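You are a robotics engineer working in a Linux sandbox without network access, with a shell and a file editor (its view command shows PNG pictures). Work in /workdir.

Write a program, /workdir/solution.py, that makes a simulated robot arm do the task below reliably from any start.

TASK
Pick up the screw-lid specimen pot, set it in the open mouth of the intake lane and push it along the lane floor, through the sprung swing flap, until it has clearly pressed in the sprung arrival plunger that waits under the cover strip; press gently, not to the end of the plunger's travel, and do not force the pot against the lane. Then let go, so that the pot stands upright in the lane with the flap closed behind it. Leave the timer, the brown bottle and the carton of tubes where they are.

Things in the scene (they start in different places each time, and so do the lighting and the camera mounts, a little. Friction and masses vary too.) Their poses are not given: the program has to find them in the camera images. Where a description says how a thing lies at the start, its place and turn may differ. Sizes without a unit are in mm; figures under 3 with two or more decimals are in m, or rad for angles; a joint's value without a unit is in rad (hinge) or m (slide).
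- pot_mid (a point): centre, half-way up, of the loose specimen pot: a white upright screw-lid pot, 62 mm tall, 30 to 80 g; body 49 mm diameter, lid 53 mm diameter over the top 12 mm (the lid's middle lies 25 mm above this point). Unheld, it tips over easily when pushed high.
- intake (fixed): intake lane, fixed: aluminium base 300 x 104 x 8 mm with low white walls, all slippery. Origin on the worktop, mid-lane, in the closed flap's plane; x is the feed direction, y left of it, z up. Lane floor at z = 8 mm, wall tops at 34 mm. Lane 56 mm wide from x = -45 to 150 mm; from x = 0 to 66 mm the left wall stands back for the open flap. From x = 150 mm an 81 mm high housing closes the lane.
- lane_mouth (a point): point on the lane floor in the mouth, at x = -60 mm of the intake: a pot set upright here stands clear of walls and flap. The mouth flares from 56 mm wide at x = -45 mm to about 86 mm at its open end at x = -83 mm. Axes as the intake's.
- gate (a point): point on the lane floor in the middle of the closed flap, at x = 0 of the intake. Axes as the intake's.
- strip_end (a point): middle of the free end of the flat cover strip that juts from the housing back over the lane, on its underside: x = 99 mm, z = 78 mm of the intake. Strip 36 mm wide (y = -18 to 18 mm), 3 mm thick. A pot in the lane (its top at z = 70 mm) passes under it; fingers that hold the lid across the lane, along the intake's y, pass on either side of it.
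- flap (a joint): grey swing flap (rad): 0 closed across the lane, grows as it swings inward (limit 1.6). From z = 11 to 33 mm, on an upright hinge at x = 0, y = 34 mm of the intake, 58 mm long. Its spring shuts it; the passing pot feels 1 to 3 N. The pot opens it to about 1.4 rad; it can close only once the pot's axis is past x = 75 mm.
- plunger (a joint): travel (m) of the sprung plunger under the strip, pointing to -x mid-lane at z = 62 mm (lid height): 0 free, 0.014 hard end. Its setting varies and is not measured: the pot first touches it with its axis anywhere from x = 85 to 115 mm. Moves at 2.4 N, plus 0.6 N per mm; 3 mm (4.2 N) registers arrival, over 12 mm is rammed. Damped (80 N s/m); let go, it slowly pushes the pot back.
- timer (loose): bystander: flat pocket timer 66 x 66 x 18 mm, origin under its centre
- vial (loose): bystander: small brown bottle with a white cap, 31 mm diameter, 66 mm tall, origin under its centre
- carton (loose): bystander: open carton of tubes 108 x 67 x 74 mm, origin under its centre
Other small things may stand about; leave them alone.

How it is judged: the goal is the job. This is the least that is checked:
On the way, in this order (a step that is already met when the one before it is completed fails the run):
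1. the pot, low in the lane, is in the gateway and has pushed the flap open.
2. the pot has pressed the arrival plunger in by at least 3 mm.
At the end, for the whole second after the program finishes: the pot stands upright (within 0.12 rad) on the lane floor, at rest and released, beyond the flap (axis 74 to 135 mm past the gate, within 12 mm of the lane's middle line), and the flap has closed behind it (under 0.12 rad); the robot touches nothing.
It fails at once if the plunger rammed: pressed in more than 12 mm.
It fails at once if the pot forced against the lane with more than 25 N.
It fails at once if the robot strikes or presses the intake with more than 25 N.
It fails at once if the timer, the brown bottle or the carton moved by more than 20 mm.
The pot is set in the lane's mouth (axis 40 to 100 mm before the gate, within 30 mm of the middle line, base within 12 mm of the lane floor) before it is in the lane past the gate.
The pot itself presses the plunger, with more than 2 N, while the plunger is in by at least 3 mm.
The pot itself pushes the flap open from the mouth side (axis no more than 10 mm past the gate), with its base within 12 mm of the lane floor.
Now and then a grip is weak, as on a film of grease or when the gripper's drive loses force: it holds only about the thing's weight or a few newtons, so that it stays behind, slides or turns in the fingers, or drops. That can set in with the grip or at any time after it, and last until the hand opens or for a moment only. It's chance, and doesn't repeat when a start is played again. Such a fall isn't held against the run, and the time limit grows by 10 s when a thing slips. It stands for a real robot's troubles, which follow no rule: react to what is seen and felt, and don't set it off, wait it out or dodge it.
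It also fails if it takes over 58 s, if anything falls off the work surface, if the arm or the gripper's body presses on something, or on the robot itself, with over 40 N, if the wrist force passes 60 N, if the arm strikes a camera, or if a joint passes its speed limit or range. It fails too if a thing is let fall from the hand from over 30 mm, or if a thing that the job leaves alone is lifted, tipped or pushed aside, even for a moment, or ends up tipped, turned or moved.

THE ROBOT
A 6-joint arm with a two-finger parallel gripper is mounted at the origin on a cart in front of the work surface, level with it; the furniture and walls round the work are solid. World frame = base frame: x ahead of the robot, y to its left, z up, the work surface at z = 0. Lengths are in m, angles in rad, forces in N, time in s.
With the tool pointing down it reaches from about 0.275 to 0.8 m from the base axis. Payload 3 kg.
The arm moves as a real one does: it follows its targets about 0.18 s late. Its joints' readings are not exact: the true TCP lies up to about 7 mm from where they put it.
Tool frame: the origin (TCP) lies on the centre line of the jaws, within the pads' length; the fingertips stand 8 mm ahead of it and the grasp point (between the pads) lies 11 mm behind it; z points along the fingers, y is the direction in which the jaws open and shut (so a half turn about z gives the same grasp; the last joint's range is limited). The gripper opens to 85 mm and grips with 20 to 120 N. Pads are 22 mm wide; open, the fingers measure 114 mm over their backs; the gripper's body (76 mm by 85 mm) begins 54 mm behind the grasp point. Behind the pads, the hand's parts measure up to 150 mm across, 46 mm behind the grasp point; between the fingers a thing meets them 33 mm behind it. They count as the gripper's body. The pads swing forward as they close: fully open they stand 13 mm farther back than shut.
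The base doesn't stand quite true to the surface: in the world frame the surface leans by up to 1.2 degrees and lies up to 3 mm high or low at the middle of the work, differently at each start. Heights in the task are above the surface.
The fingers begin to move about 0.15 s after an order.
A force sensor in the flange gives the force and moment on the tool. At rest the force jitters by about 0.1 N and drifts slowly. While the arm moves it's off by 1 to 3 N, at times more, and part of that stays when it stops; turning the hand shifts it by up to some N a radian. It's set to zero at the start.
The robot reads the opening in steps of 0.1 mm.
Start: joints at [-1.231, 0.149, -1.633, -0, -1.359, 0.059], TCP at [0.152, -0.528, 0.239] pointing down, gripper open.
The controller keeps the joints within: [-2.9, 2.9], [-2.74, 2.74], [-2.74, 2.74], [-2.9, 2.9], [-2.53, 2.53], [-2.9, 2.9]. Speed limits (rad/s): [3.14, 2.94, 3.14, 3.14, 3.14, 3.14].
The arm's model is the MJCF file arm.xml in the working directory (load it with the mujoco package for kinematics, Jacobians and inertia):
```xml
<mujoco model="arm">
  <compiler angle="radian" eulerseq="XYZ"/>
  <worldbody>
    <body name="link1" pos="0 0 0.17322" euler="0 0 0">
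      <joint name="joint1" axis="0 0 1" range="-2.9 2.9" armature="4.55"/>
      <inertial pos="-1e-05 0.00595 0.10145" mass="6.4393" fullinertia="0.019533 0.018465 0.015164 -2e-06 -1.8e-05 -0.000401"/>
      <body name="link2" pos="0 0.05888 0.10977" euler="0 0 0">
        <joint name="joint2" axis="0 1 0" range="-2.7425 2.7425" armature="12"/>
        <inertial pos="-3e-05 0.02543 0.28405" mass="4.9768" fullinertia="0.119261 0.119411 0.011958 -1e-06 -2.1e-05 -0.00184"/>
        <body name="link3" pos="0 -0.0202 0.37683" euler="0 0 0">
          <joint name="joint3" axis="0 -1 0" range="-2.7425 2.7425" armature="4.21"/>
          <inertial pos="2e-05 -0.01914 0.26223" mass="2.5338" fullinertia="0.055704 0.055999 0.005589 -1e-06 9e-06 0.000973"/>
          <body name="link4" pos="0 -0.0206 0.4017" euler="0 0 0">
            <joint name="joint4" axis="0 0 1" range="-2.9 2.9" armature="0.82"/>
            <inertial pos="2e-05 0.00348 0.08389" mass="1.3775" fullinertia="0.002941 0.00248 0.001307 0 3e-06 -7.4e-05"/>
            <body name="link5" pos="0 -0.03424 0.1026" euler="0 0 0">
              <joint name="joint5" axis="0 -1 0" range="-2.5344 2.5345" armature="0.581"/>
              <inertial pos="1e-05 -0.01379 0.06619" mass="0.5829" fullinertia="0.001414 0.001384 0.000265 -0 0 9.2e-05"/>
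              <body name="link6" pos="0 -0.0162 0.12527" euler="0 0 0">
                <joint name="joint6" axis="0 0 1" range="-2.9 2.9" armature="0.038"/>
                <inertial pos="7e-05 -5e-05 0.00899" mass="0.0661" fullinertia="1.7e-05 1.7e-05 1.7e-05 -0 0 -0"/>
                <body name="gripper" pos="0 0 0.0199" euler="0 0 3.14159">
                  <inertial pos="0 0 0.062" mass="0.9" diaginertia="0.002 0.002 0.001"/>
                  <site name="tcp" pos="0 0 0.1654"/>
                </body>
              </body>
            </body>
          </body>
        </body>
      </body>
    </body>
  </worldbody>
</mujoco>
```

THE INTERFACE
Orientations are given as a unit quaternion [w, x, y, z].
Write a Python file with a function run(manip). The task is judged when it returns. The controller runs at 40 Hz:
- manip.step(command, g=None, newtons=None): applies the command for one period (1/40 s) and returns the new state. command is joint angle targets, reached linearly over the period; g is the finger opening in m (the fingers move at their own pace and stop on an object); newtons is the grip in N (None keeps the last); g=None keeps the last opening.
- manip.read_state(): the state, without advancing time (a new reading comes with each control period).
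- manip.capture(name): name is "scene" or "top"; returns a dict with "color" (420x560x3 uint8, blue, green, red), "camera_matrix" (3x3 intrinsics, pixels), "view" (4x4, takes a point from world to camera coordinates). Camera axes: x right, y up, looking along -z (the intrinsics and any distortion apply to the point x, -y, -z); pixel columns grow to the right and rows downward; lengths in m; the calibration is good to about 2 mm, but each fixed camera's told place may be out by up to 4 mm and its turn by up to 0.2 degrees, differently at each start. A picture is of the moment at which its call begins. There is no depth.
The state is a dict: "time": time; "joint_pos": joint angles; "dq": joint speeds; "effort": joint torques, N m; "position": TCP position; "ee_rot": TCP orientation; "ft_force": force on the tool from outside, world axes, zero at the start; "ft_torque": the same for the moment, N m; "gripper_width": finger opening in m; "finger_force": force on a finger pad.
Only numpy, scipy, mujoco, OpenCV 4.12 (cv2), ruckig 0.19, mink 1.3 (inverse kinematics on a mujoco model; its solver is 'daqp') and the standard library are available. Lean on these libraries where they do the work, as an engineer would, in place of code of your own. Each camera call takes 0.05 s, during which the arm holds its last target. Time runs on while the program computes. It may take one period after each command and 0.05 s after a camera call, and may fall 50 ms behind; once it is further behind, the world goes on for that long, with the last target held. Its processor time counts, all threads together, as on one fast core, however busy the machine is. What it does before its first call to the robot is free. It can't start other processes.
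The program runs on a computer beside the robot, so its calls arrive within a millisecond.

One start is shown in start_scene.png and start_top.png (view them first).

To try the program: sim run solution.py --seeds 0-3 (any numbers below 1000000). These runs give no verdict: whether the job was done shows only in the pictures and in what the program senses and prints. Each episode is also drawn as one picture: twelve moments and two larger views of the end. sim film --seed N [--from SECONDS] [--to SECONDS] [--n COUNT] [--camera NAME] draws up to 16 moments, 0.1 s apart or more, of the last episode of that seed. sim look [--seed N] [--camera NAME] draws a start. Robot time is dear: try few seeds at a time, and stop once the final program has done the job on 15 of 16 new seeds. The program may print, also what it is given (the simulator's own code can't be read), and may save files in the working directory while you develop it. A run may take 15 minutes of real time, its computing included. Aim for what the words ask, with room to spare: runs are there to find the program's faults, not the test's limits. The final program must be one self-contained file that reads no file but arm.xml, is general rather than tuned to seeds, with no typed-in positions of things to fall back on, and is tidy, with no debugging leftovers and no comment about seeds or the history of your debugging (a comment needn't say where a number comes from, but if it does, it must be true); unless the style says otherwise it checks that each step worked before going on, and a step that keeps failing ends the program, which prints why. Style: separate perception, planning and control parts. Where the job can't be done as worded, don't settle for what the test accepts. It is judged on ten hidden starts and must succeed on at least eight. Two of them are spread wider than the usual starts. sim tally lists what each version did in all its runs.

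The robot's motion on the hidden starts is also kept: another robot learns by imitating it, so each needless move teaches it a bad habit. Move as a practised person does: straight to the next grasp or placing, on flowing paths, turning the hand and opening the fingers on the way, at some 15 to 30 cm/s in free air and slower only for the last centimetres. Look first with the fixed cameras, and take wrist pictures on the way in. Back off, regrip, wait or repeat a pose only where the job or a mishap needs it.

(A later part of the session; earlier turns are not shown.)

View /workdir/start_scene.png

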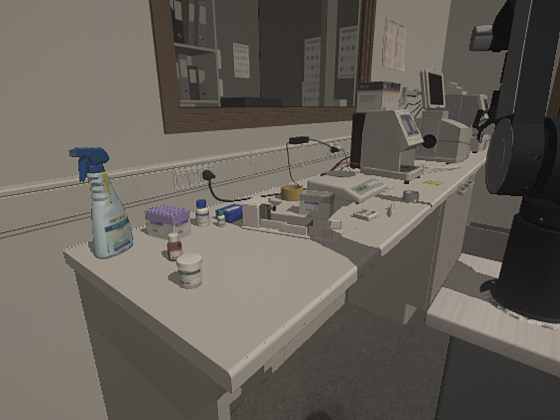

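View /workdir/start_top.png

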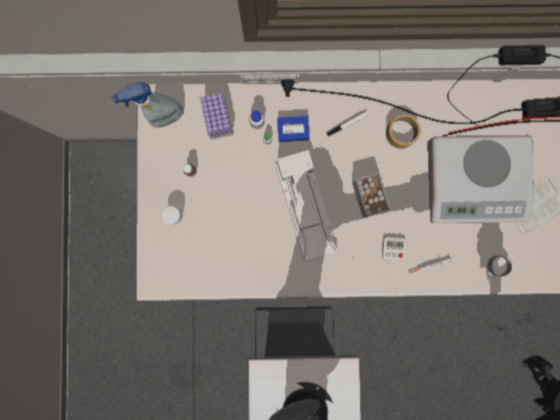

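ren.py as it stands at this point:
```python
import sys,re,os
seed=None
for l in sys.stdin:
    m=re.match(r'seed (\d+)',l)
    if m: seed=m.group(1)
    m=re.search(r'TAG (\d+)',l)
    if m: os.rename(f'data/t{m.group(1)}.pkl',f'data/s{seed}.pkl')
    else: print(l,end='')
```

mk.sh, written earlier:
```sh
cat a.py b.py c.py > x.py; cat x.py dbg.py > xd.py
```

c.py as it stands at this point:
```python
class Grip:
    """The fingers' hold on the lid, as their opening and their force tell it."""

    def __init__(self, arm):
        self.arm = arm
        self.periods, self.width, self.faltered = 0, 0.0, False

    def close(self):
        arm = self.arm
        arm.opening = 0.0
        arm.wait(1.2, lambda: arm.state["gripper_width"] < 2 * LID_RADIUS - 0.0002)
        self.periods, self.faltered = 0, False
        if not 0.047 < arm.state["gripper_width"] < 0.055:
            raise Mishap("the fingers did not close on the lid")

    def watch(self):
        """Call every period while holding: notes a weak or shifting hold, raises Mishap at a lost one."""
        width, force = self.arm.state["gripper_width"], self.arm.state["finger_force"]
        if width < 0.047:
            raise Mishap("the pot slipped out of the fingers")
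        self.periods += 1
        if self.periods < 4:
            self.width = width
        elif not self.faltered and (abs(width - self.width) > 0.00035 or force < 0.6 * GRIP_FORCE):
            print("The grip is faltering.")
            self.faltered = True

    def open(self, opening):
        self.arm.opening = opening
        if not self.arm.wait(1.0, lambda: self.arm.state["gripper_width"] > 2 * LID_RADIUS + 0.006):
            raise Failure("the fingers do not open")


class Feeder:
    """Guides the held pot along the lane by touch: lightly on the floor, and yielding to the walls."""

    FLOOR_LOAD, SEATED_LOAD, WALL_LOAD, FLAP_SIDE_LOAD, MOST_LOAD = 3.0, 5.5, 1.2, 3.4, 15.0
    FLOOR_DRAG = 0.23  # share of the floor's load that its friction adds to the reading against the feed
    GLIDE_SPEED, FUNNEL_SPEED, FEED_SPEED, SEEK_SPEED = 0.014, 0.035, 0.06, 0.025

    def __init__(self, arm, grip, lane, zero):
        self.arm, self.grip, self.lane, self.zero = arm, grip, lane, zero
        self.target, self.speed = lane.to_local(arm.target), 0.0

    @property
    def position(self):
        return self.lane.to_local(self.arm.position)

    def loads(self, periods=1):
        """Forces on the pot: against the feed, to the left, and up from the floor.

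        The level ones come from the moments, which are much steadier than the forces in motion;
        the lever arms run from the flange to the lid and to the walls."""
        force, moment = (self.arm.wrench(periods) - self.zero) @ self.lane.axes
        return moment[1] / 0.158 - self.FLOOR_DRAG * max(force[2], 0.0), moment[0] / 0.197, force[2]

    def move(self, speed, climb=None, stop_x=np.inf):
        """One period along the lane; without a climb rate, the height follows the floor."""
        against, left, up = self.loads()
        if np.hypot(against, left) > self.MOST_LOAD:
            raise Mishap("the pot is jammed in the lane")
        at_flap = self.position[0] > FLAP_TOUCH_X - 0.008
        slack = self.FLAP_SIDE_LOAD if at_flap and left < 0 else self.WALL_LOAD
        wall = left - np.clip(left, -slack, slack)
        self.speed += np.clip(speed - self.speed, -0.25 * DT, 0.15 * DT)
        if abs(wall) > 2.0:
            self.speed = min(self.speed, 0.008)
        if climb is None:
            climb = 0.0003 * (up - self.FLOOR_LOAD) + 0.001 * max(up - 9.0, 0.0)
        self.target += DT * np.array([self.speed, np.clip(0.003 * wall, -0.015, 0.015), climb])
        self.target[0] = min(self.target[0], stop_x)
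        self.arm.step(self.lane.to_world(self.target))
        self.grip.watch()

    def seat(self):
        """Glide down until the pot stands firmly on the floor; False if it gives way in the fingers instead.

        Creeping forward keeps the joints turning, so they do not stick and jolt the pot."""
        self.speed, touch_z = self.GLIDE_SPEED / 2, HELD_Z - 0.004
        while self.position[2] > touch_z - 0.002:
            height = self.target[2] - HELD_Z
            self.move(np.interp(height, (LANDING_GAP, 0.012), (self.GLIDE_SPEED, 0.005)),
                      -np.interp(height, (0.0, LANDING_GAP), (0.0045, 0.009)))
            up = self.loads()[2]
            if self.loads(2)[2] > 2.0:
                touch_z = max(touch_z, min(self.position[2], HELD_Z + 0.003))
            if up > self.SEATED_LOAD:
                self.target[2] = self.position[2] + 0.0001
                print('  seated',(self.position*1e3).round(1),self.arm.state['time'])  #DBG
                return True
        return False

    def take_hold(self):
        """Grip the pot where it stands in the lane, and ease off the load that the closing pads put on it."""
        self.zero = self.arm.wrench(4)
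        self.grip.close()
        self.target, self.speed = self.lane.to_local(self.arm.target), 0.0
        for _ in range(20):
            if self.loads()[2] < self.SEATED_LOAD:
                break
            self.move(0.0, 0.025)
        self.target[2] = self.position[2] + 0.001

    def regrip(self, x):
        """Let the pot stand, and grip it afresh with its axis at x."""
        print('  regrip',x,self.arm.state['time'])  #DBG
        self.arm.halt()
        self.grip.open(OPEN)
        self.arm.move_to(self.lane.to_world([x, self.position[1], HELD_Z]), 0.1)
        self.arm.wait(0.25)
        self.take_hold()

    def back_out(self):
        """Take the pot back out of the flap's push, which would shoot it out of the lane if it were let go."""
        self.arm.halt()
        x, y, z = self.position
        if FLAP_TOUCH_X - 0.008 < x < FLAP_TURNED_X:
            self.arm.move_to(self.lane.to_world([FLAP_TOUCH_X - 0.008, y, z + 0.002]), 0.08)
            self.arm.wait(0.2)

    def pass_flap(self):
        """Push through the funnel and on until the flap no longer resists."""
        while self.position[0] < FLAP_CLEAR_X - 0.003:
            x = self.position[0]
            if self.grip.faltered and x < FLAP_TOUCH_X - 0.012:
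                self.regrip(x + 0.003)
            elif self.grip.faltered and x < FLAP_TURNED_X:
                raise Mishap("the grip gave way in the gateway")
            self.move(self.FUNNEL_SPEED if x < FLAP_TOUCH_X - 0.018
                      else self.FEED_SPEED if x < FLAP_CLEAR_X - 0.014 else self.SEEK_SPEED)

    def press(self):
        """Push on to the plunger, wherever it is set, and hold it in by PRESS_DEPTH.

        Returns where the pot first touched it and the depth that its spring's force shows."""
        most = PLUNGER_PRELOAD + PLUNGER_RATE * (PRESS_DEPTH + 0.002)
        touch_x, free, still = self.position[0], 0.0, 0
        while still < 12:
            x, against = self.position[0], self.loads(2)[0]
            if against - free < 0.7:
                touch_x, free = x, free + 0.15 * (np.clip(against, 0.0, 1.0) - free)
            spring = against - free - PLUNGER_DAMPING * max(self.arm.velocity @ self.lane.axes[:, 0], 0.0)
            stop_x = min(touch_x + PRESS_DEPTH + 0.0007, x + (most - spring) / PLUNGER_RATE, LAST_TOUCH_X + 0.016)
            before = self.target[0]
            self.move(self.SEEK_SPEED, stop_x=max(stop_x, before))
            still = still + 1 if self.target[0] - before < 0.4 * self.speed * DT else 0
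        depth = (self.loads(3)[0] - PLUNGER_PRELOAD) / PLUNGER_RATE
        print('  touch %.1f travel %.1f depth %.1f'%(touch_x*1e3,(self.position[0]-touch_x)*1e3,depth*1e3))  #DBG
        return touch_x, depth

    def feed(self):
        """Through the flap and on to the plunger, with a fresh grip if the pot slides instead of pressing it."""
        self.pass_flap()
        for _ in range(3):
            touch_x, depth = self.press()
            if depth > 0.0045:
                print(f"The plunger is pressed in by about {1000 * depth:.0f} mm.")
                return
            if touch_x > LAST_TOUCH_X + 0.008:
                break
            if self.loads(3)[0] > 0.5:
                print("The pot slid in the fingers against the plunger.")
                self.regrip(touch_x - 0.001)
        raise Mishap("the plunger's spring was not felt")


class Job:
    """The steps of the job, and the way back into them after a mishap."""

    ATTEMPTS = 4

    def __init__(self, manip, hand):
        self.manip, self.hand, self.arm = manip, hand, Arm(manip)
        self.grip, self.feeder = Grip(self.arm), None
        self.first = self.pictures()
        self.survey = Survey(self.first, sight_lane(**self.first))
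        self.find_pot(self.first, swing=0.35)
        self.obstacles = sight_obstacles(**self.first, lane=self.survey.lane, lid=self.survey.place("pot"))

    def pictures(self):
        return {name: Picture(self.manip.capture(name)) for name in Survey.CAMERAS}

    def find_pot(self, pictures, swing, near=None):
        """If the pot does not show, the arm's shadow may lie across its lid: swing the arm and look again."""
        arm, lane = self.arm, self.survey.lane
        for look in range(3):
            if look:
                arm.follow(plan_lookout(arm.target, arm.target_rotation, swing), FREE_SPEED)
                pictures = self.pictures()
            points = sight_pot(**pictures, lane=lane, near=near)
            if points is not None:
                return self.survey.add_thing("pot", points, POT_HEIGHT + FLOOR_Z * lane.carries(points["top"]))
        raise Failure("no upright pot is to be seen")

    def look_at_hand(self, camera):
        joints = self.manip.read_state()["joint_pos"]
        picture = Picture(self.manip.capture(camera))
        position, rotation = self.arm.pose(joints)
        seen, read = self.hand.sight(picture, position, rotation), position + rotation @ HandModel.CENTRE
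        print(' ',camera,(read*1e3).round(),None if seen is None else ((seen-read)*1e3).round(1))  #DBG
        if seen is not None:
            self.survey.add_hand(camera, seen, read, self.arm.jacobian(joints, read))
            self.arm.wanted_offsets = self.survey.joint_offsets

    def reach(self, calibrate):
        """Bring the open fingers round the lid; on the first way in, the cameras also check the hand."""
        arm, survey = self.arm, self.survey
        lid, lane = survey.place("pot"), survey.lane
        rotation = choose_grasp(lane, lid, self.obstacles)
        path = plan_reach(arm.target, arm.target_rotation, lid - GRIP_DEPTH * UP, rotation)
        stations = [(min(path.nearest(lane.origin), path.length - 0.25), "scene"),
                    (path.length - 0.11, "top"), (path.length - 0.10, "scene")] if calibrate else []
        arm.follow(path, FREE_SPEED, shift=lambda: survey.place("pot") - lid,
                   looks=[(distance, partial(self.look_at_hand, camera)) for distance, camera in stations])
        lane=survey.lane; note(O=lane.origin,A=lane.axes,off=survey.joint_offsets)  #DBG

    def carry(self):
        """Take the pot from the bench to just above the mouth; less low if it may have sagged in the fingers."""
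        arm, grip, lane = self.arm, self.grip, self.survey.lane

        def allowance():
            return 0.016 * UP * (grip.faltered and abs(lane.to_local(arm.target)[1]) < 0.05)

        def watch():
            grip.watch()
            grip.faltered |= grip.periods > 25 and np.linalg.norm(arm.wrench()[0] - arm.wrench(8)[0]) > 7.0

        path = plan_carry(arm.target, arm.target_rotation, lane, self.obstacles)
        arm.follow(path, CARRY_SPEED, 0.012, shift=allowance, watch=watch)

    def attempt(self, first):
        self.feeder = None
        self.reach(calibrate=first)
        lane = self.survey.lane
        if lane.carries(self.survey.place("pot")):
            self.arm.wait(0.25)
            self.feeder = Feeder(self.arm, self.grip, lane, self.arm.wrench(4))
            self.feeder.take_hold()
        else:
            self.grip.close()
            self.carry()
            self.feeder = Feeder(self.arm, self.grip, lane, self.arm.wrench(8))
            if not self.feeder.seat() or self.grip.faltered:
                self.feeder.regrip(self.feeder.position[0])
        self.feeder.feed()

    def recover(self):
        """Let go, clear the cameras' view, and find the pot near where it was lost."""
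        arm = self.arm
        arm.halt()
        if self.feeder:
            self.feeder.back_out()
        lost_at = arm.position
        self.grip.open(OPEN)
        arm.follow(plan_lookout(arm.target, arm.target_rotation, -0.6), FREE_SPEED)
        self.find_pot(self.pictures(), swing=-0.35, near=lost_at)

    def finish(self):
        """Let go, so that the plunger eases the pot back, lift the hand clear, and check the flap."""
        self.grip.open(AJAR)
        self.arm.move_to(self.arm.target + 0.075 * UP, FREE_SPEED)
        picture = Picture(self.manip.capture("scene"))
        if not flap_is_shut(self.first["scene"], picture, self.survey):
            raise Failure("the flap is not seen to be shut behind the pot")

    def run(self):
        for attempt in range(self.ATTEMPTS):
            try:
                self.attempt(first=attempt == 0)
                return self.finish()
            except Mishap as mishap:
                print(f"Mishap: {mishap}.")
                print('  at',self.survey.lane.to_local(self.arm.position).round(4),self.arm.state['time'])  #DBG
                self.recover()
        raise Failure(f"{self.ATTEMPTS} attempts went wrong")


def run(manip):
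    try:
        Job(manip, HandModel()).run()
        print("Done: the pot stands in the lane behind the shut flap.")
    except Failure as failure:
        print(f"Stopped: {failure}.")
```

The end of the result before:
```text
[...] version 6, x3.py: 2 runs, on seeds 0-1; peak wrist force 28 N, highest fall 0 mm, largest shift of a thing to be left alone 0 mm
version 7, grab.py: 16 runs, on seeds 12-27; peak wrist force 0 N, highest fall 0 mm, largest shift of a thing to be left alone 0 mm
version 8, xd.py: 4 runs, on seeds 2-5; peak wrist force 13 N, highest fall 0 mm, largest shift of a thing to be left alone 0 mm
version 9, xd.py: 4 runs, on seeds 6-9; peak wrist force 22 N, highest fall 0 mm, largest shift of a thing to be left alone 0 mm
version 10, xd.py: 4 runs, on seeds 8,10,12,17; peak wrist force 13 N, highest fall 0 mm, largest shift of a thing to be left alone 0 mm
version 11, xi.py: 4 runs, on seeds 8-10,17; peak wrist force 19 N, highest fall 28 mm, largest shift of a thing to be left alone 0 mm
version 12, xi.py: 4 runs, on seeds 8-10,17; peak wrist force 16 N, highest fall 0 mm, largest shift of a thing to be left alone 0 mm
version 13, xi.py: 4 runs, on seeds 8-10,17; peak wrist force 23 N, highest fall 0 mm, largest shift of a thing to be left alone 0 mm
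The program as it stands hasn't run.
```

```bash
cd /workdir && cat inj.py; tail -3 xi.py; sed -n '/def halt/,$p' b.py
```

```text

# test only: emulate a weak grip by holding the fingers at the lid's width
_step0=_Log.step
def _step(s,c,g=None,newtons=None):
    if not hasattr(s,'inj'): s.inj=0; s.cfg=None; s.last=None
    ns=[k for i,k in s.notes if 'O' in k]
    if ns and s.cfg is None:
        s.cfg=min(CFG,key=lambda k:abs(k[0]-ns[0]['O'][1])); print('INJ cfg',s.cfg)
    if s.cfg and s.rows and s.inj==0 and s.rows[-1]['finger_force']>10:
        p=(s.rows[-1]['position']-ns[0]['O'])@ns[0]['A']
        if eval(s.cfg[1],dict(x=p[0],y=p[1],z=p[2])): s.inj=1; s.t0=s.rows[-1]['time']; s.last=s.rows[-1]; print('INJ on',s.t0,p.round(3)); s.lost=0
    if s.inj==1:
        s.lost=s.lost+1 if s.rows[-1]['finger_force']<.05 else 0
        if g>0.06 or s.rows[-1]['time']-s.t0>s.cfg[3] or s.lost>6: s.inj=2; print('INJ off',s.rows[-1]['time'])
        else: g=s.cfg[2]
    st=_step0(s,c,g,newtons)
    if s.inj==1 and s.cfg[4]: st=dict(st,finger_force=s.last['finger_force'],gripper_width=s.last['gripper_width'])
    return st
_Log.step=_step
    L=_lane(s);y=L.origin[1]
    return Lane(L.origin+L.axes[:,1]*(-.0065 if y>.11 else .0065 if y>.05 else 0),L.axes)
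Survey.lane=property(_l)
    def halt(self):
        """Come to rest within the distance that the arm is already bound to cover."""
        self.step(self.position + 0.1 * self.velocity)

    def wait(self, seconds, until=lambda: False):
        for _ in range(round(seconds / DT)):
            self.step()
            if until():
                return True
        return False

    def follow(self, path, speed, end_speed=0.0, looks=(), shift=lambda: 0.0, watch=lambda: None):
        """Run along a path. Each look is (distance, action) and takes a picture on the way; shift
        gives a correction that is blended into the path; watch is called after every period."""
        timing, looks = path.timing(speed, end_speed), sorted(looks, key=lambda look: look[0])
        clock, blended, since_look = 0.0, np.zeros(3), 9
        while clock < timing.duration:
            clock += DT
            since_look += 1
            due = looks and since_look > 4 and timing.at_time(clock)[0][0] >= looks[0][0]
            clock += DT * bool(due)  # the target is held during a picture: lead before it, catch up after
            position, rotation = path.pose(timing.at_time(min(clock, timing.duration))[0][0])
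            blended += 0.2 * (shift() - blended)
            self.step(position + blended, rotation)
            watch()
            if due:
                looks.pop(0)[1]()
                clock, since_look = min(clock + DT, timing.duration - 1e-6), 0
```

```bash
cd /workdir && python - <<'E'
s=open('c.py').read()
s=s.replace("""            self.speed = min(self.speed, 0.008)
""","""            self.speed = min(self.speed, 0.008)
            if not at_flap:  # give up the target's lead, which would wedge the pot in the funnel
                self.target[0] = min(self.target[0], self.position[0] + 0.002)
""").replace("0.014, 0.035, 0.06, 0.025","0.014, 0.03, 0.06, 0.025")
open('c.py','w').write(s)
E
sh mk.sh; cp xd.py xi.py; cat >> xi.py <<'E'
_lane=Survey.lane.fget
def _l(s):
    L=_lane(s);y=L.origin[1]
    return Lane(L.origin+L.axes[:,1]*(-.0065 if y>.11 else .0065 if y>.05 else 0),L.axes)
Survey.lane=property(_l)
E
sim run xi.py --seeds 8 | python ren.py
```

```text
seed 8: ran (15.91 s, 0.11 s of it while the program computed)
  peaks (forces smoothed over 0.04 s; joint_speed as a share of its limit): {'wrist_N': 20.0, 'joint_speed': 0.23}
  printed:
      lane 0.62 0.17 0.66 yaw 9.81 pitch 2.2 [548.  143.9  33.9]
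      pot cand 2.55 [490. 266.  66.] [-4.  8.  1.]
      scene [431.  53. 207.] [3.6 0.9 5.8]
      top [465. 184. 188.] [-0.5  4.8  0.4]
      scene [477. 229. 178.] [4.  1.5 6. ]
      seated [-68.   -0.   54.1] 7.5333
      touch 113.6 travel 6.8 depth 6.6
    The plunger is pressed in by about 7 mm.
      flap [0.26 0.24]
    Done: the pot stands in the lane behind the shut flap.
seed 8 drawn, picture: /workdir/pics/film_60_8.png
1 run
```

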